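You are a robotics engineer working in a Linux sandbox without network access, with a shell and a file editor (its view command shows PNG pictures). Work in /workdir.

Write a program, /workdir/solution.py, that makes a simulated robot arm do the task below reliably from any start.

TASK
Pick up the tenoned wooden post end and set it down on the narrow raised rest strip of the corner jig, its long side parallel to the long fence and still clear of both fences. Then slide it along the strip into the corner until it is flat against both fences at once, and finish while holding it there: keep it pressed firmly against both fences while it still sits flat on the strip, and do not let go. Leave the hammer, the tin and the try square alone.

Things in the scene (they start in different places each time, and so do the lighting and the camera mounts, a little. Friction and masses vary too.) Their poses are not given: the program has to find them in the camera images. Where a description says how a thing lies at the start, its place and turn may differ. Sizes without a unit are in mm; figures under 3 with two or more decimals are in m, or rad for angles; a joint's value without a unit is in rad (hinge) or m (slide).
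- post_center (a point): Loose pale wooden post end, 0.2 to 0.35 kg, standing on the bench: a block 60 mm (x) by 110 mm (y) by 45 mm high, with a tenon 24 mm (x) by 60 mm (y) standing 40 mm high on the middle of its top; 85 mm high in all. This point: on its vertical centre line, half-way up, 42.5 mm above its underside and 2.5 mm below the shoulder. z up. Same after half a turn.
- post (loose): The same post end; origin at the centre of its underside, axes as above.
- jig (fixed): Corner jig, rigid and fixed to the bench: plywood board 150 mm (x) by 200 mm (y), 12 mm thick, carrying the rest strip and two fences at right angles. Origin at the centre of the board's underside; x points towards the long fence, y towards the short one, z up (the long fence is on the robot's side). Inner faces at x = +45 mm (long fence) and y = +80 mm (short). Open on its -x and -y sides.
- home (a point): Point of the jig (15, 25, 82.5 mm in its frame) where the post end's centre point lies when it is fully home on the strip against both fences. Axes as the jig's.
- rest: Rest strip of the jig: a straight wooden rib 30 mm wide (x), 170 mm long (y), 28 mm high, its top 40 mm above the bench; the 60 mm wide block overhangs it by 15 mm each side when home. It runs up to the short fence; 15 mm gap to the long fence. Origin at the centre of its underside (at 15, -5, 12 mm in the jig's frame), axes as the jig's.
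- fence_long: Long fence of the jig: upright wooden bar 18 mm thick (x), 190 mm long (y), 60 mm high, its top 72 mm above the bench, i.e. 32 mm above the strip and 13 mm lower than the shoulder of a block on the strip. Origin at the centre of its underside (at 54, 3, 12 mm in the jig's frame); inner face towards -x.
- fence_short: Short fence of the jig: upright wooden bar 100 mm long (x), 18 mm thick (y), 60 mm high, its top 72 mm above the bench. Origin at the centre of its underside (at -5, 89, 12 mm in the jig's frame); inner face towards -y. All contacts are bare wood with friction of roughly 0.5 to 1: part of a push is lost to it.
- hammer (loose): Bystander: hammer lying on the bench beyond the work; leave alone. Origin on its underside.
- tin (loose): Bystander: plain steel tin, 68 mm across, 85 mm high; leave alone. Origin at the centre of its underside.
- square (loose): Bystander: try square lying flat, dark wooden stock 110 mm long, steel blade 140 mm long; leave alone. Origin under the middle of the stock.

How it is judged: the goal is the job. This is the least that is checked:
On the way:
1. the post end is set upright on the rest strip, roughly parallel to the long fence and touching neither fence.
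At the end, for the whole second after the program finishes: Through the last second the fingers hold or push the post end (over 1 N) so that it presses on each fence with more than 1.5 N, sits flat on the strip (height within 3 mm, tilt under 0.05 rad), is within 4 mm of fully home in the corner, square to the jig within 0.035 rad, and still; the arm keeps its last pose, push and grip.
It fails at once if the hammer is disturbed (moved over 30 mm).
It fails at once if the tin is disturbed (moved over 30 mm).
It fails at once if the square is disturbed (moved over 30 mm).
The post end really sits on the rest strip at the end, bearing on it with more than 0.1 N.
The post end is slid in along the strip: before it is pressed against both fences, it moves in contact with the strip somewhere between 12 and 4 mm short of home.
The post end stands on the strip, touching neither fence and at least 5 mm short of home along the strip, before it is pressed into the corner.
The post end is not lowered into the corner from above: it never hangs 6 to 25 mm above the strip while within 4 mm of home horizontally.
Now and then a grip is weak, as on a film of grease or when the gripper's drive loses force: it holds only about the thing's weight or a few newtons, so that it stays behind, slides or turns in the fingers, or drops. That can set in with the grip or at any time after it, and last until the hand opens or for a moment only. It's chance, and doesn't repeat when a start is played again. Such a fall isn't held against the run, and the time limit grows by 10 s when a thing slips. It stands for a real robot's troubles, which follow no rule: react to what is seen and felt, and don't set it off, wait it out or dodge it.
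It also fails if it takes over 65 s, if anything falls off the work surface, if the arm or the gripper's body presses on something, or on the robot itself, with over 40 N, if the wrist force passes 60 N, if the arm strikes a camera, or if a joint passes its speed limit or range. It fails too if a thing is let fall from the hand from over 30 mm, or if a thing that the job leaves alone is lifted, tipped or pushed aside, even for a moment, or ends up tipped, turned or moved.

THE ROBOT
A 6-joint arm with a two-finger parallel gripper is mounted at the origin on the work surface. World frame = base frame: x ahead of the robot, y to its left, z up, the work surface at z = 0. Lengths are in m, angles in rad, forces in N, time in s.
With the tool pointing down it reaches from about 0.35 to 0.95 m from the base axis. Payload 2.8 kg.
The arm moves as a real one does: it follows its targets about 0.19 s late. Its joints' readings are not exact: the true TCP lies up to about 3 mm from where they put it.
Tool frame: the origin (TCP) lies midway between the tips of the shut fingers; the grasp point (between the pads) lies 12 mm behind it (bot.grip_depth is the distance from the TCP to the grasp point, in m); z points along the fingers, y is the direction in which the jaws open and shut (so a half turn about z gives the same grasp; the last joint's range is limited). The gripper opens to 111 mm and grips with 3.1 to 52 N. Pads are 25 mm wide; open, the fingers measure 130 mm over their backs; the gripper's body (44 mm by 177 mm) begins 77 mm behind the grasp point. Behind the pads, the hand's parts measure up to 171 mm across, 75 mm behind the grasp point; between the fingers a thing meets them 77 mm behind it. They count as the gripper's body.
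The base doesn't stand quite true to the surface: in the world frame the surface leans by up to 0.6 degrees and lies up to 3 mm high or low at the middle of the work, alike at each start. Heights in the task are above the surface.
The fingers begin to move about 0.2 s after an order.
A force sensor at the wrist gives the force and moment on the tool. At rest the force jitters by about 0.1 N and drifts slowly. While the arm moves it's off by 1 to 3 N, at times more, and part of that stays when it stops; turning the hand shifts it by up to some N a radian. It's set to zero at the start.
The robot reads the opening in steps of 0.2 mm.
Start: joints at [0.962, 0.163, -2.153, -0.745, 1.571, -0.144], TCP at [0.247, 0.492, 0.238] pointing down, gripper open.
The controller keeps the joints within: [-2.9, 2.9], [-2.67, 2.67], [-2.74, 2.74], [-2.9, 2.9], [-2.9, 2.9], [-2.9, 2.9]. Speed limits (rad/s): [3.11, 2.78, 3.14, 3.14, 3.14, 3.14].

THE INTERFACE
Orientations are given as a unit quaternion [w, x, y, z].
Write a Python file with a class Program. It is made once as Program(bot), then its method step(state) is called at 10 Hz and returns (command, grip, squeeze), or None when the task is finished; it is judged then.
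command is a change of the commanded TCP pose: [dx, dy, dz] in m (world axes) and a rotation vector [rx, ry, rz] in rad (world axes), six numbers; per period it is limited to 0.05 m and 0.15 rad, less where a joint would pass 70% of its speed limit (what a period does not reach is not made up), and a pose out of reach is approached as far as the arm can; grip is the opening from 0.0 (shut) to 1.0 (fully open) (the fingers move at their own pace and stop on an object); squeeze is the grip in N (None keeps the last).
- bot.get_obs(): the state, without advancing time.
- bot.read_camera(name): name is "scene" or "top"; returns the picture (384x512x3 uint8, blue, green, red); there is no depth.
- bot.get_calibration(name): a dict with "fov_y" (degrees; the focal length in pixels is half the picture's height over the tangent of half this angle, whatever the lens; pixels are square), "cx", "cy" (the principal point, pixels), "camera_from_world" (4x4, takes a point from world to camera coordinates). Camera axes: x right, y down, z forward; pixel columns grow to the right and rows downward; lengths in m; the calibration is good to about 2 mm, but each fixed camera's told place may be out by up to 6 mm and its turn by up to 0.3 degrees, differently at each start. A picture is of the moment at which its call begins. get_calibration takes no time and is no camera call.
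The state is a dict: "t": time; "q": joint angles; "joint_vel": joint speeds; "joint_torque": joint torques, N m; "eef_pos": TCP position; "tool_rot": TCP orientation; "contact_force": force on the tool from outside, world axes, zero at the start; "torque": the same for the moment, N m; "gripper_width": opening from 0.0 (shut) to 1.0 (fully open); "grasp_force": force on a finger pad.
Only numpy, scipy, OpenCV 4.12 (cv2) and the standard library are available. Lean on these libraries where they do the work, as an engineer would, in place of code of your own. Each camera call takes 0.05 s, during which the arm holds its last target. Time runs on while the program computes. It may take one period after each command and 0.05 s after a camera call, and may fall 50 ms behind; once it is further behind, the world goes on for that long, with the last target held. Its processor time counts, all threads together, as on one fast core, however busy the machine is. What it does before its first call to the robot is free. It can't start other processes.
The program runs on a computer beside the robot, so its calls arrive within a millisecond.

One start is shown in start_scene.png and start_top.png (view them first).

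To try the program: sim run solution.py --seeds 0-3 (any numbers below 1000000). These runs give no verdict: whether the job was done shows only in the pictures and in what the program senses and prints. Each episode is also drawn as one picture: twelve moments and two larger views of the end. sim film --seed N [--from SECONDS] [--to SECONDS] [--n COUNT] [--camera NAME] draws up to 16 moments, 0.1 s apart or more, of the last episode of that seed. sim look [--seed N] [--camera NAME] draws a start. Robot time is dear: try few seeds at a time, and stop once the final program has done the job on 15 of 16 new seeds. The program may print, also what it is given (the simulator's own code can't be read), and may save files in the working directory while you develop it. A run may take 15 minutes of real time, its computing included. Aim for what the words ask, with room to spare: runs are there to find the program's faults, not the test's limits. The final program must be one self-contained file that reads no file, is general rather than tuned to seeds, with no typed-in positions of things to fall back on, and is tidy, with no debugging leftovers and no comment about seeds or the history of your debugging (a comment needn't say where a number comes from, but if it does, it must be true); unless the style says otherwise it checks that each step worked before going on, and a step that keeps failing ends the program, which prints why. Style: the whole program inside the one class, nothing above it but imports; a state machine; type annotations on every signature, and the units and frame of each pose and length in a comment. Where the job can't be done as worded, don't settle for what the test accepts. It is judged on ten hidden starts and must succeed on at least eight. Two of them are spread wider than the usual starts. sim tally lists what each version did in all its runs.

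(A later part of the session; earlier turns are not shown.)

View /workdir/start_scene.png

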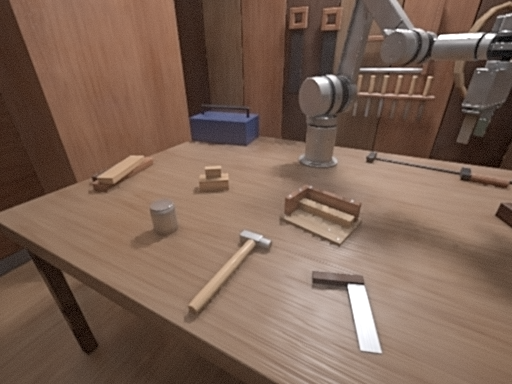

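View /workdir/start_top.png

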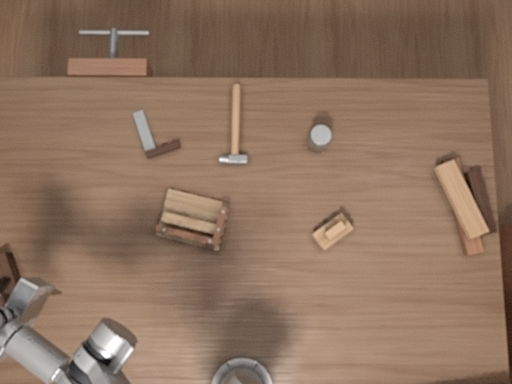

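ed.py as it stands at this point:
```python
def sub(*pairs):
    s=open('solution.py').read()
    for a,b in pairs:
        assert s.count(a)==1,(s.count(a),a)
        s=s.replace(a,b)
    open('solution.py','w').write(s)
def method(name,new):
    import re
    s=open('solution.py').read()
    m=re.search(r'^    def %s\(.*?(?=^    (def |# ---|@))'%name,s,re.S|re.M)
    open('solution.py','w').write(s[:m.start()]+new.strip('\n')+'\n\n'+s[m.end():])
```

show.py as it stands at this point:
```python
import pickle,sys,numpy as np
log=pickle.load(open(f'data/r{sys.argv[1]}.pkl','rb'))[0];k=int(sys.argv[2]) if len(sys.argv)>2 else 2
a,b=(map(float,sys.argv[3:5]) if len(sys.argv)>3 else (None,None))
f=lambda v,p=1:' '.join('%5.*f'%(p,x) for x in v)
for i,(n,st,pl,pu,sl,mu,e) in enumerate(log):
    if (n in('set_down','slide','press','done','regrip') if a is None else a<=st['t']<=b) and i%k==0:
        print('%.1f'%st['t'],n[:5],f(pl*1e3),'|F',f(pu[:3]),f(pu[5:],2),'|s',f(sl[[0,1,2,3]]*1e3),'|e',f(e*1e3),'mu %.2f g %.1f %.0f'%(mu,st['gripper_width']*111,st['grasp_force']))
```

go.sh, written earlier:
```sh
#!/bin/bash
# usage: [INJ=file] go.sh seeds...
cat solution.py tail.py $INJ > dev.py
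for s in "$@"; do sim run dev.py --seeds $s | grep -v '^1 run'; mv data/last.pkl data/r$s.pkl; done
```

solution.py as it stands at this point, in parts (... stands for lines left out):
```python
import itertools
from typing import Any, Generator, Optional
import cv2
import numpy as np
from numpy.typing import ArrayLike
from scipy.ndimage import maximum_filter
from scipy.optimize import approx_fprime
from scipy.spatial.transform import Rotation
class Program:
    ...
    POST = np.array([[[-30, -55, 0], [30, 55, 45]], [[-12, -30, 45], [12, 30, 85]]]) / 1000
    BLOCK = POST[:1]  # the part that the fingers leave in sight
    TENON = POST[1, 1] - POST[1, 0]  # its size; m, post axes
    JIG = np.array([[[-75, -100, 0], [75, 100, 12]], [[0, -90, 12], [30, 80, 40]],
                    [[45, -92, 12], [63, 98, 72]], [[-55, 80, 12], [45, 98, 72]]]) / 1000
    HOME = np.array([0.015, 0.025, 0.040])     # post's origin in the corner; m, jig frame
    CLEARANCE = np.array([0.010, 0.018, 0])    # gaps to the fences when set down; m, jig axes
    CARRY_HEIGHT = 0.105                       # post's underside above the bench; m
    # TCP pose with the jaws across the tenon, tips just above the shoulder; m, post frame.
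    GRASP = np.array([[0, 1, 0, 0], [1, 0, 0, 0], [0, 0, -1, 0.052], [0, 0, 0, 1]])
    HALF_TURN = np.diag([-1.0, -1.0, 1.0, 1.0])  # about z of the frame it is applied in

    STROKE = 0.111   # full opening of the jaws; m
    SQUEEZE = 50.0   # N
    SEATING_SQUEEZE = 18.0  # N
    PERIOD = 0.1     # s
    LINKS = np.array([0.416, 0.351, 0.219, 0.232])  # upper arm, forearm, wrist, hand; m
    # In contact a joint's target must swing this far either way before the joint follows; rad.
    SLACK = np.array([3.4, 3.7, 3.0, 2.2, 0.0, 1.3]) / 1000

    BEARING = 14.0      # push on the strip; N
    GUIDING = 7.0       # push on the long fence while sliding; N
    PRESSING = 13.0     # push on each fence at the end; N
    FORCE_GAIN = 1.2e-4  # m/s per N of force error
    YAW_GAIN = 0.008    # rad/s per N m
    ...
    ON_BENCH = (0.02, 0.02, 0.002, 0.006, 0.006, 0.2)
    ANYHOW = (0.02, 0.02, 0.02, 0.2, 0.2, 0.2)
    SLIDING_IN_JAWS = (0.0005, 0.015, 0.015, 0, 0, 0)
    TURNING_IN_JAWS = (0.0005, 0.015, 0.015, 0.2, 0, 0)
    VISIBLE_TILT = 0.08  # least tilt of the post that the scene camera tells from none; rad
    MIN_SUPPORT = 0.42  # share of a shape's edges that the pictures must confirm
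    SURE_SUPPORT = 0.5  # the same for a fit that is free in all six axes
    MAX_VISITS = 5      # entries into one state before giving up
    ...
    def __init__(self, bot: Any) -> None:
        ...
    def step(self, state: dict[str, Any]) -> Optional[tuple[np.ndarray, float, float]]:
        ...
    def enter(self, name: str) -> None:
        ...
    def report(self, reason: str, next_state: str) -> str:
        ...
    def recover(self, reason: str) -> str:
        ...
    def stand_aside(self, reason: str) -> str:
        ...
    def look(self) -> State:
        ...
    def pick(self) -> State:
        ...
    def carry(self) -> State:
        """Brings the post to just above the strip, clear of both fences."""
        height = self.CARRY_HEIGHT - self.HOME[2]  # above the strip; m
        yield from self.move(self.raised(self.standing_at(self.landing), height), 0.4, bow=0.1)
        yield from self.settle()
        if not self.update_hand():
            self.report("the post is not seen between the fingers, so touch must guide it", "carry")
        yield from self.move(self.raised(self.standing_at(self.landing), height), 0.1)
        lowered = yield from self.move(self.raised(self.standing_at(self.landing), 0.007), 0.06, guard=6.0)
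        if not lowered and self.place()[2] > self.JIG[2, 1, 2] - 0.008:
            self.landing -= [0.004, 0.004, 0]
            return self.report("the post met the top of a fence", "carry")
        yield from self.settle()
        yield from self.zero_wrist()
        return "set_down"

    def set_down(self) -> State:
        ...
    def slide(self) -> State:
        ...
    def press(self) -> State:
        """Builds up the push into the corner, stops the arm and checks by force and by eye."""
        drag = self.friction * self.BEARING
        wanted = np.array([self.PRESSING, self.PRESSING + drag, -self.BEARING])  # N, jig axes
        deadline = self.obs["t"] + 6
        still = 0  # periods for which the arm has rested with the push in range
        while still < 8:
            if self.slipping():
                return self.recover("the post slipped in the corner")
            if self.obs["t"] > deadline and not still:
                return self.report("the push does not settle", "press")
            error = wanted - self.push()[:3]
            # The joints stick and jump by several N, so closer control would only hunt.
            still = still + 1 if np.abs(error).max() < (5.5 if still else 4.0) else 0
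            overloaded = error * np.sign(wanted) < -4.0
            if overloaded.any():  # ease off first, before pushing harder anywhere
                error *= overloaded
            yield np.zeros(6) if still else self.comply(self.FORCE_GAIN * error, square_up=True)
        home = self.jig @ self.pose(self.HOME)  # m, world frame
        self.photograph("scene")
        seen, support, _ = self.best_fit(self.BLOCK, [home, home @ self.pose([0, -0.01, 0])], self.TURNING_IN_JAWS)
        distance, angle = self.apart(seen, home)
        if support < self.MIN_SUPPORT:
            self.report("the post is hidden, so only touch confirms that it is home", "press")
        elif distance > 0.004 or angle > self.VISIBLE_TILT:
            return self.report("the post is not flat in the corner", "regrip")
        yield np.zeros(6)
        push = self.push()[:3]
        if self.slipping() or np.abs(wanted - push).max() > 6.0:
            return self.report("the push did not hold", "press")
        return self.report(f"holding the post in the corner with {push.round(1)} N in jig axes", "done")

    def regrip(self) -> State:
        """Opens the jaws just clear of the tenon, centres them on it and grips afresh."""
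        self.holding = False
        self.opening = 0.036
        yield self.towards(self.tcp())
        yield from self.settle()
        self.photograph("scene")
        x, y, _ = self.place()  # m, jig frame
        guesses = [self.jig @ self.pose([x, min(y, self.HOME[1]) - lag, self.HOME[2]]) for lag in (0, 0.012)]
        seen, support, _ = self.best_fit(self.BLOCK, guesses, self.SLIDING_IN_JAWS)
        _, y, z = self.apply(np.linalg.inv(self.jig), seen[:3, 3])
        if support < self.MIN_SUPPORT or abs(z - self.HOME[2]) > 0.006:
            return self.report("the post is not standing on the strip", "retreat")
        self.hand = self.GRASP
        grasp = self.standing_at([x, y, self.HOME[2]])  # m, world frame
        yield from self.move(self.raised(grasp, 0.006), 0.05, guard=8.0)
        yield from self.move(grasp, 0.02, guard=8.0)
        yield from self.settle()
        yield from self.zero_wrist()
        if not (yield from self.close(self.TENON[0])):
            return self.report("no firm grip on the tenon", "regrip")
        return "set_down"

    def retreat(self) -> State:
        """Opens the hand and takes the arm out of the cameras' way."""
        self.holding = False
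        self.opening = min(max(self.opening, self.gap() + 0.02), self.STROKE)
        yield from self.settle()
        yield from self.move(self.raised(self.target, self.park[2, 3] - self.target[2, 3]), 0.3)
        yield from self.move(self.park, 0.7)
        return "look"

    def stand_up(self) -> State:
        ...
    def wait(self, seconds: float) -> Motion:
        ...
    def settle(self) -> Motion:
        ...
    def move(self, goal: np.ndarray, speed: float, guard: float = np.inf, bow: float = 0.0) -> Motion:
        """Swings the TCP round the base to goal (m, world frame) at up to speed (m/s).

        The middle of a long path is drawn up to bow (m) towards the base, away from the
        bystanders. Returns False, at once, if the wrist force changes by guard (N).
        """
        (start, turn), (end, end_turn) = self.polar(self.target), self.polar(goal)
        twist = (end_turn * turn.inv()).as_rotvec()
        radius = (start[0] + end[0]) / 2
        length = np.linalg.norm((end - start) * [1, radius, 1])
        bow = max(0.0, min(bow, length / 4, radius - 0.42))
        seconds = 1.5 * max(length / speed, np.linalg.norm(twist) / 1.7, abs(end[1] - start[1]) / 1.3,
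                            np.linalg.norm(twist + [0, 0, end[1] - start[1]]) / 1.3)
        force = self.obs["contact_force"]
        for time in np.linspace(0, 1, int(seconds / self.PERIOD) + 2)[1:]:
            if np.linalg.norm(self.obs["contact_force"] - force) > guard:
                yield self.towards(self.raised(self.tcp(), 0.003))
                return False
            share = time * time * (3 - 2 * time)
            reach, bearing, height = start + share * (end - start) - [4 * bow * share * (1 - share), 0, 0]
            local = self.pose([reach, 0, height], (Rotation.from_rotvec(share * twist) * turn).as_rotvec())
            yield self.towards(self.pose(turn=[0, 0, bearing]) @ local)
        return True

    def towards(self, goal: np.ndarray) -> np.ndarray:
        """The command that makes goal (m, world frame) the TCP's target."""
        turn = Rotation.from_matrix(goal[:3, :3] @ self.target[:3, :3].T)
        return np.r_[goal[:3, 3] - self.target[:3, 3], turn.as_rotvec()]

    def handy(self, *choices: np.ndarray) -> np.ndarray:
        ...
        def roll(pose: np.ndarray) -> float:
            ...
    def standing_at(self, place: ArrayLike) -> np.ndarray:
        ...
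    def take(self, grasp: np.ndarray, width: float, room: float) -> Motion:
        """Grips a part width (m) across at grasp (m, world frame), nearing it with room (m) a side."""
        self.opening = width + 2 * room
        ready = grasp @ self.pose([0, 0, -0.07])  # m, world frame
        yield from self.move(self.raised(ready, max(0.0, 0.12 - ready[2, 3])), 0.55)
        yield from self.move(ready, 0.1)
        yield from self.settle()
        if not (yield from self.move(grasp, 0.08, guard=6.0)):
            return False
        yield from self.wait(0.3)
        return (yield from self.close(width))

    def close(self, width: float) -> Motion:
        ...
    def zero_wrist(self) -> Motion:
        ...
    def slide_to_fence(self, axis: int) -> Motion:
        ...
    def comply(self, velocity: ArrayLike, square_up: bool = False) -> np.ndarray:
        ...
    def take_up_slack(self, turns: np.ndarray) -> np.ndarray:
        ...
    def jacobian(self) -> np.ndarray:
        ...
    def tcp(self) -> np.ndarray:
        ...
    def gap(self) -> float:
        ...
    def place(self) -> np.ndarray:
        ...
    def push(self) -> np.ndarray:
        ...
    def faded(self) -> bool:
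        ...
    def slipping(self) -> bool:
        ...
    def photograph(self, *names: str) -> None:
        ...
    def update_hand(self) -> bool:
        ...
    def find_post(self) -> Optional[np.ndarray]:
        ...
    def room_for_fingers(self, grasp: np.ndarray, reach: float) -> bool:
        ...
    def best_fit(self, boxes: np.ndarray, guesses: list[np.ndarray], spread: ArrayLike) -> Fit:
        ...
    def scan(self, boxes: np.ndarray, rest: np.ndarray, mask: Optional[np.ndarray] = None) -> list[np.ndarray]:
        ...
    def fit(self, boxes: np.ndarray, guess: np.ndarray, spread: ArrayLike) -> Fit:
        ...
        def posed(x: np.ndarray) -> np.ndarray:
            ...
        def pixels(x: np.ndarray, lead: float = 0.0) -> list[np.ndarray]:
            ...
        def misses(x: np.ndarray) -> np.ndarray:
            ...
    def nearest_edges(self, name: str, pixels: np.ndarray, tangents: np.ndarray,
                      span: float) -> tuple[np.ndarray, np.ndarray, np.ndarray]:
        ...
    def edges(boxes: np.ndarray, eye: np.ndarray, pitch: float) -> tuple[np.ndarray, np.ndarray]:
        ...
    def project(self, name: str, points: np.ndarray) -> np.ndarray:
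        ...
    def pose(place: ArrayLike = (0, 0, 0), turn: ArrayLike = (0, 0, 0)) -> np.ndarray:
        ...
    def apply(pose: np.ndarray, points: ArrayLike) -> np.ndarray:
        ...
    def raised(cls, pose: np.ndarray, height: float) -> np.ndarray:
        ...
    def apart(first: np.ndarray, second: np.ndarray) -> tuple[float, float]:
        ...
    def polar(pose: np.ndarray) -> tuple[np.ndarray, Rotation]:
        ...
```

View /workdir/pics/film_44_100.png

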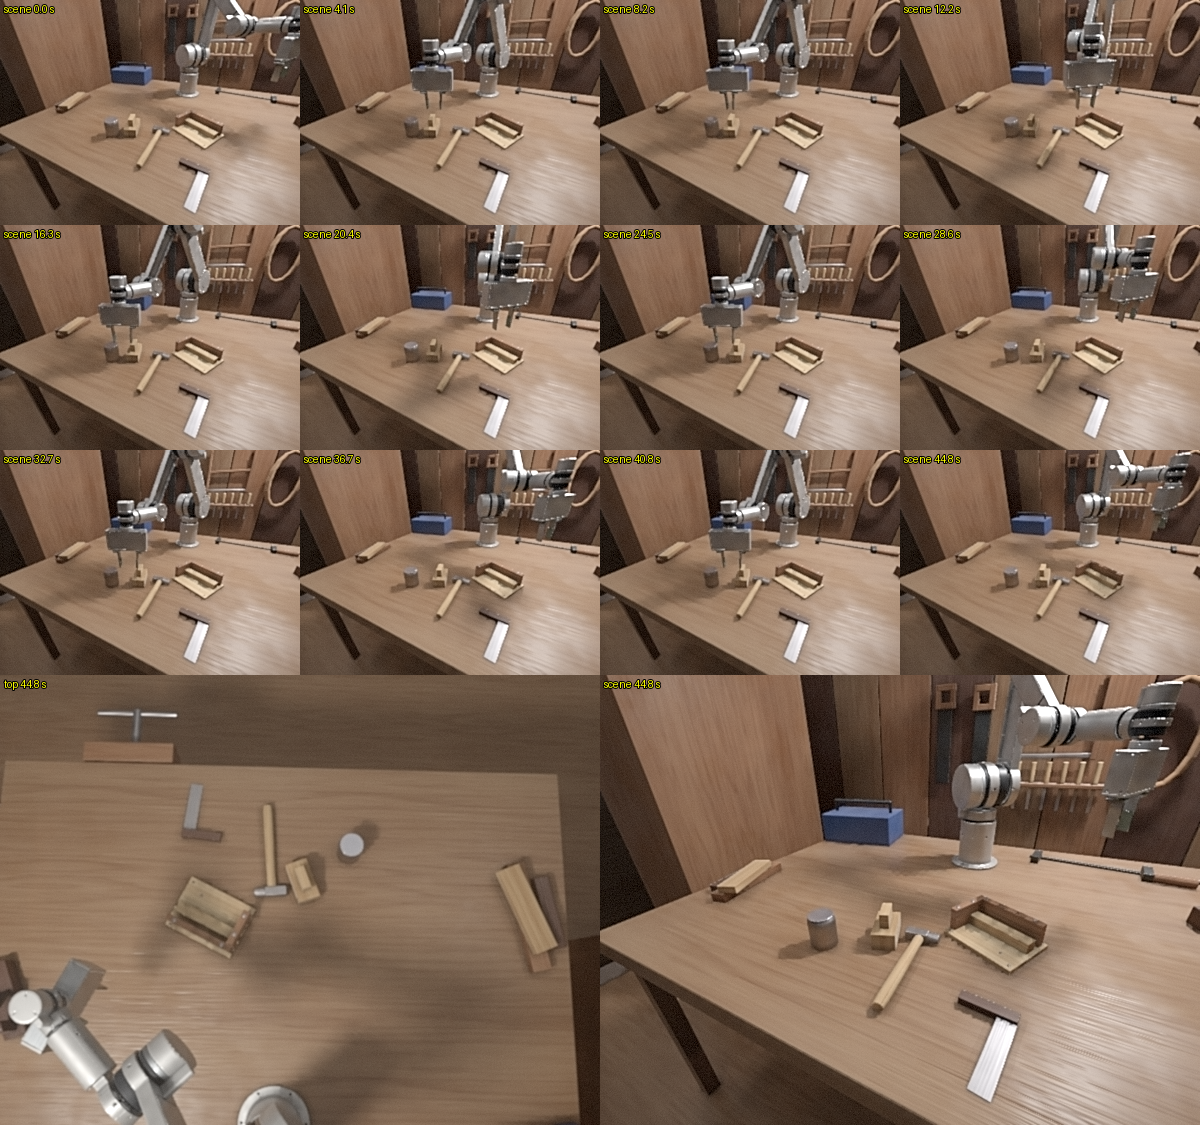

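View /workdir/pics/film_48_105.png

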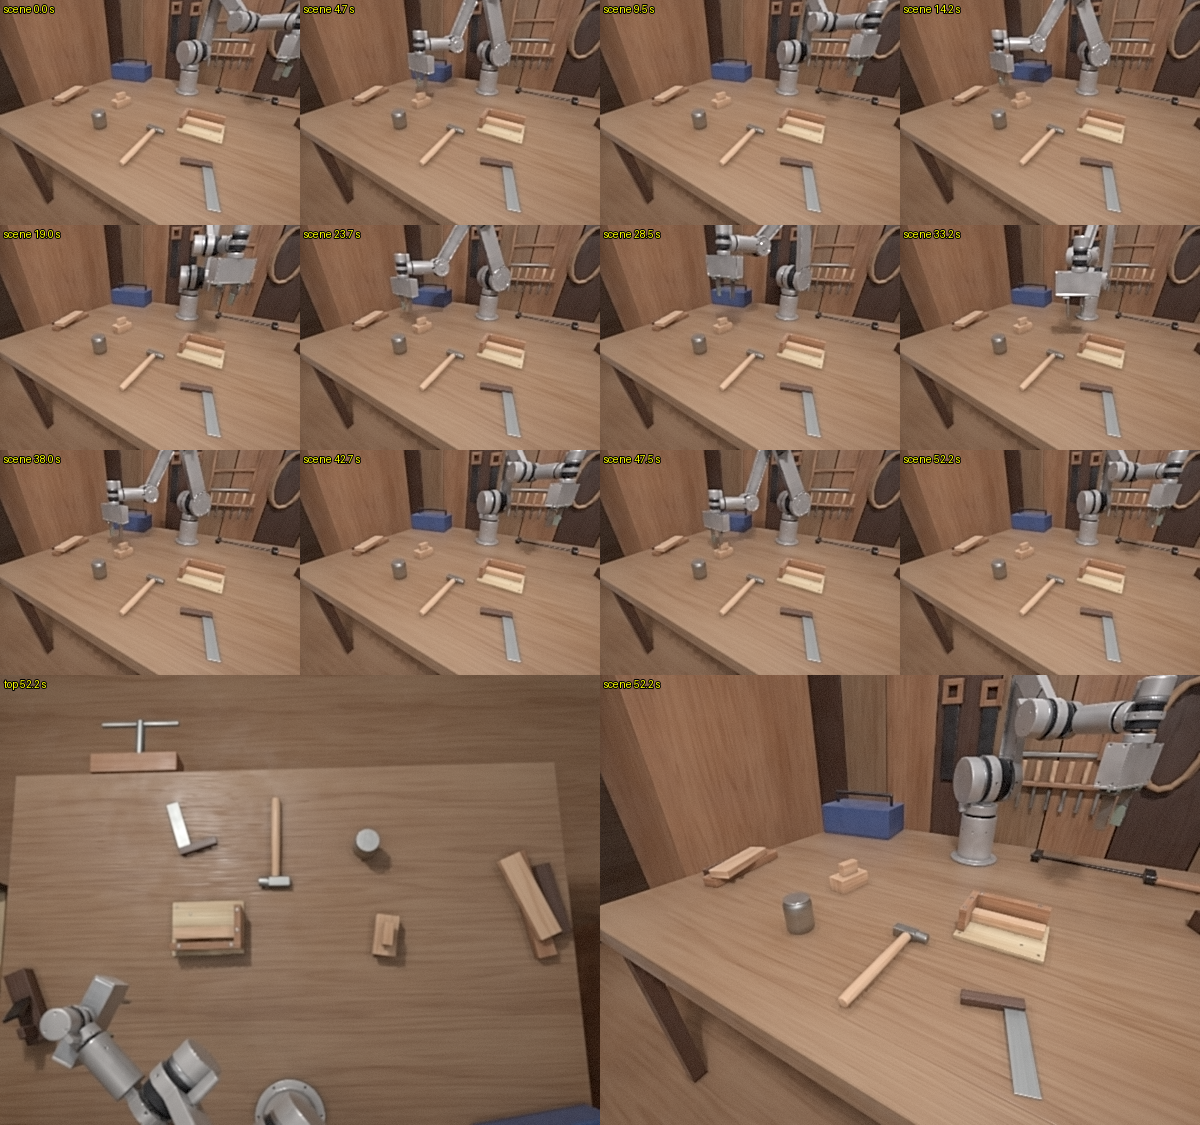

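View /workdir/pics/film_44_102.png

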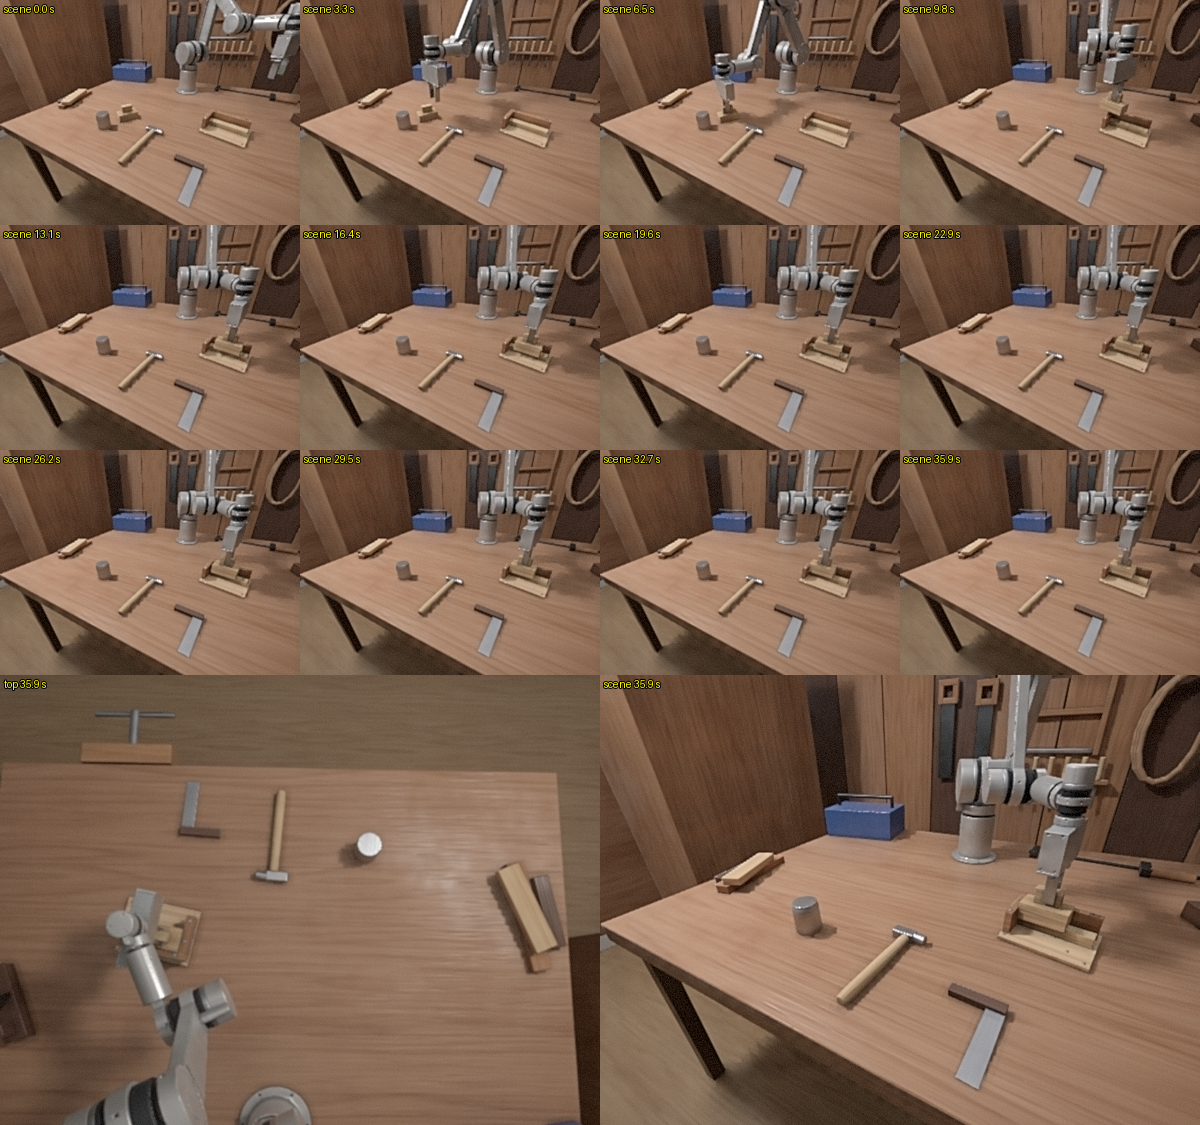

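```bash
cd /workdir; cat > e12.py <<'E'
from ed import *
sub(('''        radius = (start[0] + end[0]) / 2
        length = np.linalg.norm((end - start) * [1, radius, 1])
        bow = max(0.0, min(bow, length / 4, radius - 0.42))
''','''        length = np.linalg.norm((end - start) * [1, max(start[0], end[0]), 1])  # m, at most
        bow = max(0.0, min(bow, length / 4, (start[0] + end[0]) / 2 - 0.42))
'''),
('''        yield from self.move(self.raised(ready, max(0.0, 0.12 - ready[2, 3])), 0.55)
        yield from self.move(ready, 0.1)
        yield from self.settle()
        if not (yield from self.move(grasp, 0.08, guard=6.0)):
''','''        yield from self.move(self.raised(ready, max(0.0, 0.12 - ready[2, 3])), self.FAST)
        if not (yield from self.arrive(ready)) or not (yield from self.move(grasp, 0.08, guard=6.0)):
'''),
('self.move(self.park, 0.7)','self.move(self.park, self.FAST)'),
('''    PERIOD = 0.1     # s
''','''    PERIOD = 0.1     # s
    FAST = 0.48      # m/s; just within the controller's 0.05 m a period
'''),
('''    def towards(self''','''    def arrive(self, goal: np.ndarray) -> Motion:
        """Comes to rest at a nearby goal (m, world frame); False if the arm cannot get there."""
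        for _ in range(3):
            yield from self.move(goal, 0.1)
            yield from self.settle()
            distance, angle = self.apart(self.tcp(), goal)
            if distance < 0.002 and angle < 0.02:
                return True
        return False

    def towards(self'''),
('''        yield from self.move(self.raised(self.standing_at(self.landing), height), 0.4, bow=0.1)
        yield from self.settle()
''','''        above = self.raised(self.standing_at(self.landing), height)  # TCP pose; m, world frame
        yield from self.move(above, 0.4, bow=0.1)
        if not (yield from self.arrive(above)):
            return self.report("the arm did not get over the strip", "carry")
'''),
('''        _, y, z = self.apply(np.linalg.inv(self.jig), seen[:3, 3])
        if support < self.MIN_SUPPORT or abs(z - self.HOME[2]) > 0.006:
''','''        post = seen if support >= self.MIN_SUPPORT else guesses[0]  # m, world frame
        _, y, z = self.apply(np.linalg.inv(self.jig), post[:3, 3])
        if abs(z - self.HOME[2]) > 0.006:
'''),
('return self.report("no firm grip on the tenon", "regrip")','return self.report("no firm grip on the tenon", "regrip" if self.gap() > 0.02 and self.faded() else "retreat")'),
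('"the post is hidden, so only touch confirms that it is home"','"the post is not clearly seen, so only touch confirms that it is home"'))
sub(('''            return self.report("no firm grip on the tenon", "regrip" if self.gap() > 0.02 and self.faded() else "retreat")
''','''            merely_weak = self.faded() and self.gap() > 0.02
            return self.report("no firm grip on the tenon", "regrip" if merely_weak else "retreat")
'''))
E
python3 e12.py; ./go.sh 105 102 103; (cat inj_drop.py; echo "DIST=0.6") > inj.py; INJ=inj.py ./go.sh 100;  python3 show.py 103 3 | cut -c1-56,84-
```

```text
seed 105: ran (68.84 s, 6.94 s of it while the program computed)
  peaks (forces smoothed over 0.04 s; joint_speed as a share of its limit): {'wrist_N': 25.68, 'joint_speed': 0.43}
  printed:
      [0.0 look]
      [0.1 pick]
      [8.4 carry]
         fit [-0.  -3.8  2.1] [ 0.012  0.    -0.   ] 0.66
         fit [-0.  -4.1 -4.2] [ 0.015 -0.     0.   ] 0.49
         fit [ 0.  -4.  -5.9] [ 0.01 -0.   -0.  ] 0.5
         fit [-0.  -0.3 -0.2] [ 0. -0. -0.] 0.66
      [13.9 set_down]
    15.3 s: the post sits badly in the fingers -> regrip
      [15.3 regrip] [ 3.9  6.5 46.3] [ -3.21  -0.79 -13.24   0.01] mu 1.00
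         fit [-0.   0.2 -0.8] [-0.  0.  0.] 0.56
         fit [-0.  -0.6 -1.1] [-0.  0.  0.] 0.36
      [18.5 set_down]
    20.7 s: the fingers cannot press the post on the strip -> regrip
      [20.7 regrip] [ 4.1  6.8 37.1] [-1.89  0.18 -3.44  0.  ] mu 1.00
         fit [-0.  -0.2  4.8] [-0.  0.  0.] 0.59
         fit [-0.  6. -1.] [-0.  0.  0.] 0.38
      [24.0 set_down]
      [25.3 slide] [ 3.5  6.4 39.6] [ -4.52  -1.83 -13.29  -0.01] mu 1.00
      [40.4 press] [21.  33.4 39.8] [  7.57   8.97 -12.21   0.  ] mu 0.29
         fit [  0.    8.9 -10.4] [-0.008 -0.     0.   ] 0.5
         fit [-0.   0.1 -7.6] [-0.082 -0.     0.   ] 0.31
    43.0 s: the post is not flat in the corner -> regrip
      [43.0 regrip] [21.  33.3 40. ] [11.1  13.71 -9.17  0.01] mu 0.29
         fit [0.  7.9 5.9] [-0.  0.  0.] 0.56
         fit [0.  2.3 6.2] [-0.  0.  0.] 0.3
      [46.3 set_down]
      [47.6 slide] [19.6 32.1 39.8] [ -4.35  -1.49 -13.61  -0.01] mu 0.29
      [49.9 press] [21.1 32.2 40. ] [ 3.71  8.66 -9.1   0.18] mu 0.29
         fit [-0.   8.6 -7.8] [-0.012 -0.     0.   ] 0.46
         fit [-0.  -1.  -7.9] [-0.015  0.     0.   ] 0.28
    53.0 s: the post is not flat in the corner -> regrip
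      [53.0 regrip] [21.  32.1 40.1] [  9.19  15.02 -11.37   0.08] mu 0.29
         fit [0.  7.7 6.4] [-0.  0.  0.] 0.56
         fit [0.  2.7 6.6] [-0.  0.  0.] 0.32
    53.8 s: the post is not standing on the strip -> retreat
      [53.8 retreat]
      [56.6 look]
    56.7 s: the post is not in sight -> retreat
      [56.7 retreat]
      [59.7 look]
    59.8 s: the post is not in sight -> retreat
      [59.8 retreat]
      [62.4 look]
    62.5 s: the post is not in sight -> retreat
      [62.5 retreat]
      [65.0 look]
    65.1 s: the post is not in sight -> retreat
      [65.1 retreat]
      [67.5 look]
    67.5 s: giving up after 5 tries at 'look' -> failed
seed 105 drawn, picture: /workdir/pics/film_49_105.png
seed 102: stopped at 75.00 s: out of time (75.0 s, 0.78 s of it while the program computed)
  peaks (forces smoothed over 0.04 s; joint_speed as a share of its limit): {'wrist_N': 20.61, 'joint_speed': 0.24}
  printed:
      [0.0 look]
      [0.1 pick]
      [8.2 carry]
         fit [-0.  -5.2 -2.7] [ 0.01 -0.    0.  ] 0.66
         fit [-0.  -5.1  7.2] [ 0.01 -0.    0.  ] 0.66
         fit [-0.  -4.9 -0.8] [ 0.029 -0.    -0.   ] 0.47
         fit [-0.  -0.2  0. ] [-0. -0.  0.] 0.65
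      [13.9 set_down]
      [17.7 slide] [ 4.3  6.5 39.2] [ -1.48  -2.2  -13.71  -0.01] mu 1.00
      [31.3 press] [17.8 35.9 39.4] [  7.93   9.22 -10.14   0.02] mu 0.21
         fit [0.  8.2 1.4] [-0.028 -0.     0.   ] 0.53
         fit [0.  1.8 1.7] [-0.024 -0.     0.   ] 0.37
    35.3 s: the post is not flat in the corner -> regrip
      [35.3 regrip] [17.6 35.8 39.7] [  9.97  14.4  -12.72   0.03] mu 0.21
         fit [ 0.  10.2 -1.3] [-0. -0.  0.] 0.55
         fit [ 0.  -2.5 -0.6] [-0. -0.  0.] 0.31
      [38.6 set_down]
      [40.1 slide] [16.1 33.8 40. ] [ -2.77  -2.22 -13.77   0.  ] mu 0.21
      [42.8 press] [17.7 34.5 40.2] [ 9.7   7.83 -5.89  0.22] mu 0.21
         fit [0.  9.  0.3] [-0.028 -0.     0.   ] 0.58
         fit [0.  1.3 1.3] [-0.012 -0.     0.   ] 0.38
    45.7 s: the post is not flat in the corner -> regrip
      [45.7 regrip] [17.5 34.4 40.3] [ 10.03  13.23 -10.3    0.11] mu 0.21
         fit [ 0.  10.5 -1.1] [-0. -0.  0.] 0.56
         fit [ 0.   3.6 -0.8] [-0. -0.  0.] 0.36
      [49.0 set_down]
      [50.6 slide] [15.5 34.4 39.8] [ -2.9   -1.79 -12.99   0.02] mu 0.21
      [52.8 press] [17.6 35.2 39.9] [11.61  9.6  -5.05  0.51] mu 0.21
         fit [0.  8.3 1.1] [-0.018 -0.     0.   ] 0.5
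         fit [0.  3.1 1.4] [-0.008 -0.     0.   ] 0.38
    55.6 s: the post is not flat in the corner -> regrip
      [55.6 regrip] [17.4 35.1 40. ] [ 11.49  13.64 -10.33   0.13] mu 0.21
         fit [ 0.  10.3 -1. ] [-0. -0.  0.] 0.55
         fit [ 0.   5.  -0.6] [-0. -0.  0.] 0.37
      [58.9 set_down]
    62.3 s: the fingers cannot press the post on the strip -> regrip
      [62.3 regrip] [16.7 34.3 36.2] [-1.94 -0.32 -6.43 -0.  ] mu 0.21
         fit [ 0.   9.5 -1. ] [-0. -0.  0.] 0.56
         fit [ 0.   3.6 -0.5] [-0. -0.  0.] 0.36
      [65.7 set_down]
      [66.8 slide] [15.6 33.8 40.3] [ -2.8   -1.8  -13.12   0.02] mu 0.21
      [69.3 press] [17.5 34.4 40.4] [11.   12.04 -4.07  0.74] mu 0.21
         fit [ 0.   9.3 -0.4] [-0.019 -0.     0.   ] 0.55
         fit [0.  0.7 0.5] [-0.042 -0.     0.   ] 0.35
    72.3 s: the post is not flat in the corner -> regrip
      [72.3 regrip] [17.4 34.3 40.5] [ 10.29  14.56 -10.82   0.15] mu 0.21
         fit [ 0.  10.4 -1.6] [-0. -0.  0.] 0.58
         fit [ 0.   4.2 -1.4] [-0. -0.  0.] 0.36
seed 102 drawn, picture: /workdir/pics/film_50_102.png
seed 103: ran (37.71 s, 0.71 s of it while the program computed)
  peaks (forces smoothed over 0.04 s; joint_speed as a share of its limit): {'wrist_N': 37.92, 'joint_speed': 0.22}
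  printed:
      [0.0 look]
      [0.1 pick]
      [7.1 carry]
         fit [ 0.  -2.4  0.4] [-0.001  0.     0.   ] 0.73
         fit [ 0.  -2.2  1.5] [-0.008 -0.     0.   ] 0.57
         fit [ 0.  -2.2 11.4] [-0.009 -0.     0.   ] 0.56
         fit [0.  0.  0.1] [0. 0. 0.] 0.73
      [12.8 set_down]
      [17.6 slide] [ 5.1  8.2 36.6] [ -0.77   1.31 -13.24   0.  ] mu 1.00
      [30.8 press] [23.9 30.1 36.4] [  4.69  11.66 -21.1    0.08] mu 0.23
         fit [ 0.   1.5 -0.4] [-0.01  0.    0.  ] 0.62
         fit [ 0.  -0.2  0.1] [-0.034  0.    -0.   ] 0.48
    36.4 s: holding the post in the corner with [  9.   21.1 -15.9] N in jig axes -> done
      [36.4 done] [23.9 29.8 36.5] [  9.02  21.08 -15.88  -0.01] mu 0.23
seed 103 drawn, picture: /workdir/pics/film_51_103.png
seed 100: ran (39.95 s, 0.95 s of it while the program computed)
  peaks (forces smoothed over 0.04 s; joint_speed as a share of its limit): {'wrist_N': 20.66, 'joint_speed': 0.28}
  printed:
      [0.0 look]
      [0.1 pick]
      [8.2 carry]
       drop at [-0.24209681  0.21531113  0.09601613]
    9.1 s: the post has left the fingers -> retreat
      [9.1 retreat]
      [12.1 look]
      [12.2 pick]
      [19.6 carry]
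         fit [-0.   2.4  0.9] [-0.005 -0.     0.   ] 0.64
         fit [-0.   5.9 -1.1] [0.139 0.    0.   ] 0.37
         fit [ 0.  -0.7 -1.9] [-0.098 -0.     0.   ] 0.35
         fit [-0.   0.2 -0.1] [0. 0. 0.] 0.63
      [24.4 set_down]
      [26.9 slide] [ 4.2  6.2 42.5] [ -3.04  -2.2  -13.5   -0.02] mu 1.00
      [34.8 press] [13.3 21.6 42.8] [  7.47  10.41 -11.37   0.04] mu 0.32
         fit [-0.  -2.   1.4] [-0.004 -0.    -0.   ] 0.63
         fit [ 0.  -3.8  1.7] [-0.026 -0.    -0.   ] 0.47
    38.6 s: holding the post in the corner with [ 10.7  15.5 -12.4] N in jig axes -> done
      [38.6 done] [13.2 21.6 43. ] [ 10.68  15.45 -12.43   0.04] mu 0.32
seed 100 drawn, picture: /workdir/pics/film_52_100.png
12.8 set_d   5.3   7.2  46.7 |F   0.0  -0.2   0.2 -0.00 |e   0.1  -0.3   0.0  -0.8   0.0   0.1 mu 1.00 g 23.9 50
13.1 set_d   5.2   7.3  46.4 |F   0.3  -0.4  -0.5  0.02 |e  -0.0   1.2  -0.3  -2.5  -0.0   0.0 mu 1.00 g 23.9 50
13.4 set_d   5.4   7.6  45.8 |F   0.2   0.2   0.1  0.00 |e   0.0   1.5  -0.5  -2.4   0.8   0.0 mu 1.00 g 23.9 50
13.7 set_d   5.6   7.0  44.6 |F   0.3  -0.5  -0.1  0.00 |e   0.0   1.5   0.5  -2.5   0.8   0.0 mu 1.00 g 23.9 50
14.0 set_d   5.6   7.1  43.7 |F  -0.2   0.2   0.0  0.00 |e  -0.0   1.6   0.4  -2.4   0.8   0.0 mu 1.00 g 23.9 50
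14.3 set_d   5.6   7.2  42.9 |F  -0.1   0.1  -0.1  0.00 |e   0.1   1.6   0.2  -2.5   0.8  -0.6 mu 1.00 g 23.9 50
14.6 set_d   5.5   7.3  42.1 |F   0.1  -0.2   0.0  0.01 |e  -0.0   1.6  -0.0  -2.5   0.8  -0.6 mu 1.00 g 23.9 50
14.9 set_d   5.4   7.4  41.2 |F   0.1  -0.0   0.3 -0.00 |e  -0.0   1.6  -0.2  -2.4   0.8  -0.7 mu 1.00 g 23.9 50
15.2 set_d   5.4   7.5  40.4 |F  -0.2   0.1  -0.0 -0.00 |e   0.0   1.6  -0.4  -2.4   0.8  -0.6 mu 1.00 g 23.9 50
15.5 set_d   5.3   7.6  39.5 |F  -0.1  -0.0   0.1  0.00 |e   0.0   1.5  -0.6  -2.4   0.8  -0.7 mu 1.00 g 23.9 50
15.8 set_d   5.3   7.7  38.7 |F   0.6  -0.5  -0.3 -0.01 |e   0.1   1.6  -0.6  -2.4   0.8  -0.6 mu 1.00 g 23.9 50
16.1 set_d   5.6   7.1  37.4 |F   0.1   0.2   0.2  0.01 |e  -0.0   1.6   0.5  -2.5   0.8  -0.6 mu 1.00 g 23.9 50
16.4 set_d   5.5   7.3  36.7 |F  -0.4   0.6  -3.5  0.01 |e   0.0   0.8   0.3  -1.2   0.8  -0.6 mu 1.00 g 23.9 18
16.7 set_d   5.3   7.7  36.6 |F  -0.3   1.6  -8.9  0.04 |e  -0.0   0.7   0.2   0.0   0.8  -0.6 mu 1.00 g 23.9 18
17.0 set_d   5.2   7.9  36.6 |F  -0.8   2.2 -11.1  0.05 |e  -0.0   1.0   0.1   0.7   0.8  -0.7 mu 1.00 g 23.9 18
17.3 set_d   5.1   8.2  36.6 |F  -0.4   2.6 -13.0  0.04 |e   0.0   0.4   0.1   2.1   0.8  -0.7 mu 1.00 g 23.9 18
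17.6 slide   5.1   8.2  36.6 |F  -0.8   1.3 -13.2  0.00 |e  -1.4  -0.9  -2.2   1.8   0.9  -3.0 mu 1.00 g 23.9 50
17.9 slide   5.2   8.2  36.6 |F  -0.8   1.8 -12.9  0.09 |e  -2.7  -4.4  -3.5   0.8   0.9  -3.7 mu 1.00 g 23.9 50
18.2 slide   5.2   8.1  36.6 |F   0.8  -2.0 -10.7 -0.01 |e  -4.2  -6.4  -3.9   1.6   0.9  -3.1 mu 1.00 g 23.9 50
18.5 slide   5.2   7.9  36.6 |F   1.5  -2.4 -12.0 -0.02 |e  -5.7  -8.0  -4.2   2.2   0.8  -3.1 mu 1.00 g 23.9 50
18.8 slide   6.2   8.2  36.6 |F   3.0   0.5 -16.5  0.05 |e  -5.4  -8.7  -4.3   3.2   0.6  -3.2 mu 1.00 g 23.9 50
19.1 slide   6.9   8.4  36.6 |F   3.3   0.8 -18.6  0.03 |e  -5.4  -9.5  -4.7   4.2   0.6  -3.2 mu 0.20 g 23.9 50
19.4 slide   8.1   8.3  36.6 |F   2.4  -0.4 -14.2  0.05 |e  -5.1  -9.3  -4.4   3.9   0.7  -3.2 mu 0.20 g 23.9 50
19.7 slide   9.0   8.2  36.6 |F   3.1  -0.2 -15.1  0.02 |e  -5.2  -9.2  -4.5   3.2   0.7  -3.2 mu 0.20 g 23.9 50
20.0 slide   9.9   8.1  36.6 |F   3.3  -0.2 -15.8  0.03 |e  -5.3  -9.1  -4.6   2.5   0.6  -3.2 mu 0.20 g 23.9 50
20.3 slide  10.8   8.1  36.6 |F   2.8  -0.4 -14.1  0.04 |e  -5.3  -9.1  -4.3   3.0   0.7  -3.2 mu 0.20 g 23.9 50
20.6 slide  11.7   8.1  36.6 |F   3.0  -0.2 -14.3 -0.00 |e  -5.2  -9.2  -4.4   3.0   0.7  -3.2 mu 0.20 g 23.9 50
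20.9 slide  12.6   8.1  36.6 |F   3.0  -0.1 -14.3  0.02 |e  -5.2  -9.2  -4.3   3.0   0.7  -3.2 mu 0.20 g 23.9 50
21.2 slide  13.5   8.1  36.6 |F   2.9  -0.4 -14.1  0.03 |e  -5.3  -9.2  -4.3   2.9   0.7  -3.2 mu 0.21 g 23.9 50
21.5 slide  14.4   8.1  36.6 |F   2.8  -0.1 -14.0  0.03 |e  -5.3  -9.2  -4.3   2.9   0.7  -3.2 mu 0.21 g 23.9 50
21.8 slide  15.4   8.0  36.6 |F   2.6  -0.4 -14.1  0.03 |e  -5.3  -9.2  -4.2   2.9   0.7  -3.2 mu 0.21 g 23.9 50
22.1 slide  16.2   8.1  36.6 |F   2.4  -0.0 -14.0  0.03 |e  -5.3  -9.2  -4.3   2.9   0.7  -3.2 mu 0.20 g 23.9 50
22.4 slide  17.1   8.1  36.6 |F   2.4  -0.1 -14.3  0.02 |e  -5.3  -9.2  -4.3   2.9   0.7  -3.2 mu 0.20 g 23.9 50
22.7 slide  18.1   8.1  36.6 |F   2.5   0.1 -13.8  0.03 |e  -5.2  -9.2  -4.2   2.9   0.7  -3.2 mu 0.20 g 23.9 50
23.0 slide  19.0   8.1  36.6 |F   2.5   0.3 -14.2  0.03 |e  -5.2  -9.2  -4.2   2.9   0.7  -3.2 mu 0.20 g 23.9 50
23.3 slide  19.9   8.1  36.6 |F   2.6   0.0 -13.6  0.03 |e  -5.3  -9.2  -4.2   2.9   0.7  -3.2 mu 0.20 g 23.9 50
23.6 slide  20.8   8.0  36.6 |F   3.0   0.2 -13.9  0.01 |e  -5.3  -9.2  -4.2   2.9   0.8  -3.2 mu 0.20 g 23.9 50
23.9 slide  21.6   8.1  36.6 |F   2.9   0.1 -14.1  0.04 |e  -5.3  -9.2  -4.3   2.9   0.7  -3.2 mu 0.20 g 23.9 50
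24.2 slide  22.6   8.1  36.6 |F   2.8   0.4 -13.8  0.03 |e  -5.3  -9.2  -4.2   2.9   0.7  -3.2 mu 0.20 g 23.9 50
24.5 slide  23.3   8.1  36.6 |F   5.1  -1.3 -11.7  0.20 |e  -5.5  -9.1  -4.4   2.9   0.4  -3.8 mu 0.20 g 23.9 50
24.8 slide  23.3   8.1  36.7 |F   7.3   0.1 -11.7  0.35 |e  -5.1  -0.5   4.5   9.2  -1.3  -1.8 mu 0.20 g 23.9 50
25.1 slide  23.3   8.1  36.6 |F   7.5   2.5 -13.9  0.34 |e  -5.4   0.3   6.9  10.6  -1.8  -0.2 mu 0.20 g 23.9 50
25.4 slide  23.3   8.1  36.7 |F   7.8   4.1 -15.1  0.38 |e  -5.6   1.1   9.3  12.3  -2.5   0.1 mu 0.20 g 23.9 50
25.7 slide  23.4   9.2  36.7 |F   6.5   3.7 -10.2  0.40 |e  -5.9   2.0  11.5  14.5  -2.3  -1.8 mu 0.20 g 23.9 50
26.0 slide  23.4  11.2  36.6 |F   5.5   4.5 -11.6  0.35 |e  -6.0   2.2  12.3  15.5  -2.3  -3.0 mu 0.20 g 23.9 50
26.3 slide  23.5  13.4  36.6 |F   5.4   3.6 -12.2  0.31 |e  -6.0   2.2  12.3  15.7  -2.2  -3.6 mu 0.22 g 23.9 50
26.6 slide  23.5  15.5  36.6 |F   4.9   4.3 -13.0  0.30 |e  -5.9   2.2  12.1  15.8  -2.2  -3.7 mu 0.22 g 23.9 50
26.9 slide  23.6  17.6  36.6 |F   4.9   3.8 -12.6  0.30 |e  -5.7   1.8  11.2  15.2  -2.2  -3.5 mu 0.23 g 23.9 50
27.2 slide  23.6  19.2  36.5 |F   4.6   3.9 -13.2  0.30 |e  -5.4   1.4  10.1  14.5  -2.2  -3.0 mu 0.24 g 23.9 50
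27.5 slide  23.6  20.4  36.6 |F   5.1   4.0 -13.0  0.30 |e  -5.3   1.2   9.3  14.1  -2.2  -2.8 mu 0.22 g 23.9 50
27.8 slide  23.7  21.4  36.5 |F   5.2   4.0 -13.0  0.30 |e  -5.2   1.2   9.2  14.1  -2.3  -2.4 mu 0.23 g 23.9 50
28.1 slide  23.7  22.3  36.5 |F   5.2   4.0 -13.5  0.32 |e  -5.3   1.2   9.2  14.2  -2.3  -1.6 mu 0.22 g 23.9 50
28.4 slide  23.8  23.3  36.5 |F   5.6   4.2 -13.4  0.33 |e  -5.3   1.2   9.2  14.3  -2.3  -0.7 mu 0.22 g 23.9 50
28.7 slide  23.8  24.1  36.5 |F   5.6   4.3 -13.6  0.29 |e  -5.3   1.3   9.2  14.2  -2.3  -0.0 mu 0.22 g 23.9 50
29.0 slide  23.9  25.0  36.5 |F   5.4   4.1 -13.9  0.27 |e  -5.3   1.2   9.2  14.3  -2.3   0.0 mu 0.22 g 23.9 50
29.3 slide  23.9  25.9  36.5 |F   5.8   4.2 -13.9  0.28 |e  -5.3   1.2   9.2  14.2  -2.4   0.1 mu 0.21 g 23.9 50
29.6 slide  23.9  26.8  36.5 |F   5.7   4.4 -13.7  0.24 |e  -5.4   1.2   9.2  14.3  -2.3  -0.1 mu 0.21 g 23.9 50
29.9 slide  23.9  27.7  36.5 |F   5.7   4.3 -13.9  0.15 |e  -5.5   1.2   9.2  14.3  -2.3  -1.8 mu 0.22 g 23.9 50
30.2 slide  23.9  28.6  36.5 |F   5.7   4.6 -13.4  0.07 |e  -5.5   1.2   9.2  14.3  -2.4  -3.0 mu 0.22 g 23.9 50
30.5 slide  23.9  29.5  36.4 |F   5.9   4.3 -13.7  0.08 |e  -5.6   1.2   9.2  14.3  -2.4  -2.7 mu 0.23 g 23.9 50
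30.8 press  23.9  30.1  36.4 |F   4.7  11.7 -21.1  0.08 |e  -5.6  -0.8   8.9  14.1  -2.5  -1.8 mu 0.23 g 23.9 50
31.1 press  23.9  30.1  36.4 |F   2.7  19.6 -29.8  0.07 |e  -5.6  -7.7   8.5  14.4  -2.5  -0.3 mu 0.23 g 23.9 50
31.4 press  23.8  30.1  36.4 |F   3.0  20.8 -34.1  0.07 |e  -4.7  -9.6   5.3  15.6  -2.5   0.7 mu 0.23 g 23.9 50
31.7 press  23.9  30.0  36.5 |F   8.8   0.3 -12.5  0.09 |e  -6.0  -6.0   8.8  14.9  -2.5  -2.3 mu 0.23 g 23.9 50
32.0 press  23.9  30.0  36.4 |F   4.3  15.3 -24.7  0.07 |e  -6.0  -9.5   8.1  13.9  -2.5  -0.3 mu 0.23 g 23.9 50
32.3 press  24.0  30.0  36.4 |F   6.8   7.2 -12.7  0.09 |e  -6.4  -8.1   7.9  12.8  -2.5  -1.6 mu 0.23 g 23.9 50
32.6 press  24.0  29.9  36.4 |F   5.6   9.9 -16.2  0.09 |e  -7.0  -8.0   8.1  12.7  -2.5  -2.5 mu 0.23 g 23.9 50
32.9 press  23.9  29.9  36.4 |F   6.8  17.3 -23.3  0.05 |e  -6.5  -9.8   8.2  13.2  -4.1  -1.7 mu 0.23 g 23.9 50
33.2 press  23.9  29.9  36.5 |F  11.2   6.4 -10.5  0.05 |e  -6.4  -5.4   8.7  12.8  -4.7  -2.1 mu 0.23 g 23.9 50
33.5 press  23.9  29.8  36.4 |F   8.5  14.3 -17.1  0.03 |e  -6.7  -5.1   8.6  12.2  -4.7  -2.3 mu 0.23 g 23.9 50
33.8 press  23.9  29.9  36.5 |F   8.2  15.7 -18.8  0.01 |e  -6.7  -8.9   8.5  12.5  -4.8  -2.0 mu 0.23 g 23.9 50
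34.1 press  23.9  29.9  36.4 |F   7.8  17.3 -21.1 -0.01 |e  -6.7 -10.2   8.5  12.9  -4.7  -2.0 mu 0.23 g 23.9 50
34.4 press  23.9  29.8  36.5 |F  10.4   9.2  -9.4  0.04 |e  -6.9  -3.9   8.7  10.5  -4.8  -2.5 mu 0.23 g 23.9 50
34.7 press  23.9  29.8  36.5 |F  10.3   9.3  -9.2  0.10 |e  -7.3  -1.1   9.2   9.3  -4.8  -2.2 mu 0.23 g 23.9 50
35.0 press  23.9  29.8  36.5 |F  10.4   9.0  -9.3  0.11 |e  -7.5  -0.5   9.8   8.1  -4.8  -2.2 mu 0.23 g 23.9 50
35.3 press  23.9  29.8  36.5 |F   8.0  15.0 -11.0  0.10 |e  -7.9  -0.2   8.8   6.4  -4.8  -2.4 mu 0.23 g 23.9 50
35.6 press  23.9  29.8  36.5 |F   9.0  21.0 -15.9 -0.01 |e  -7.2  -0.2   8.8   6.4  -6.2  -2.2 mu 0.23 g 23.9 50
35.9 press  23.9  29.8  36.5 |F   9.1  21.0 -15.8 -0.01 |e  -7.2  -0.1   8.8   6.3  -6.2  -2.3 mu 0.23 g 23.9 50
36.2 press  23.9  29.8  36.5 |F   9.2  21.0 -15.7 -0.01 |e  -7.2  -0.2   8.8   6.4  -6.2  -2.3 mu 0.23 g 23.9 50
```

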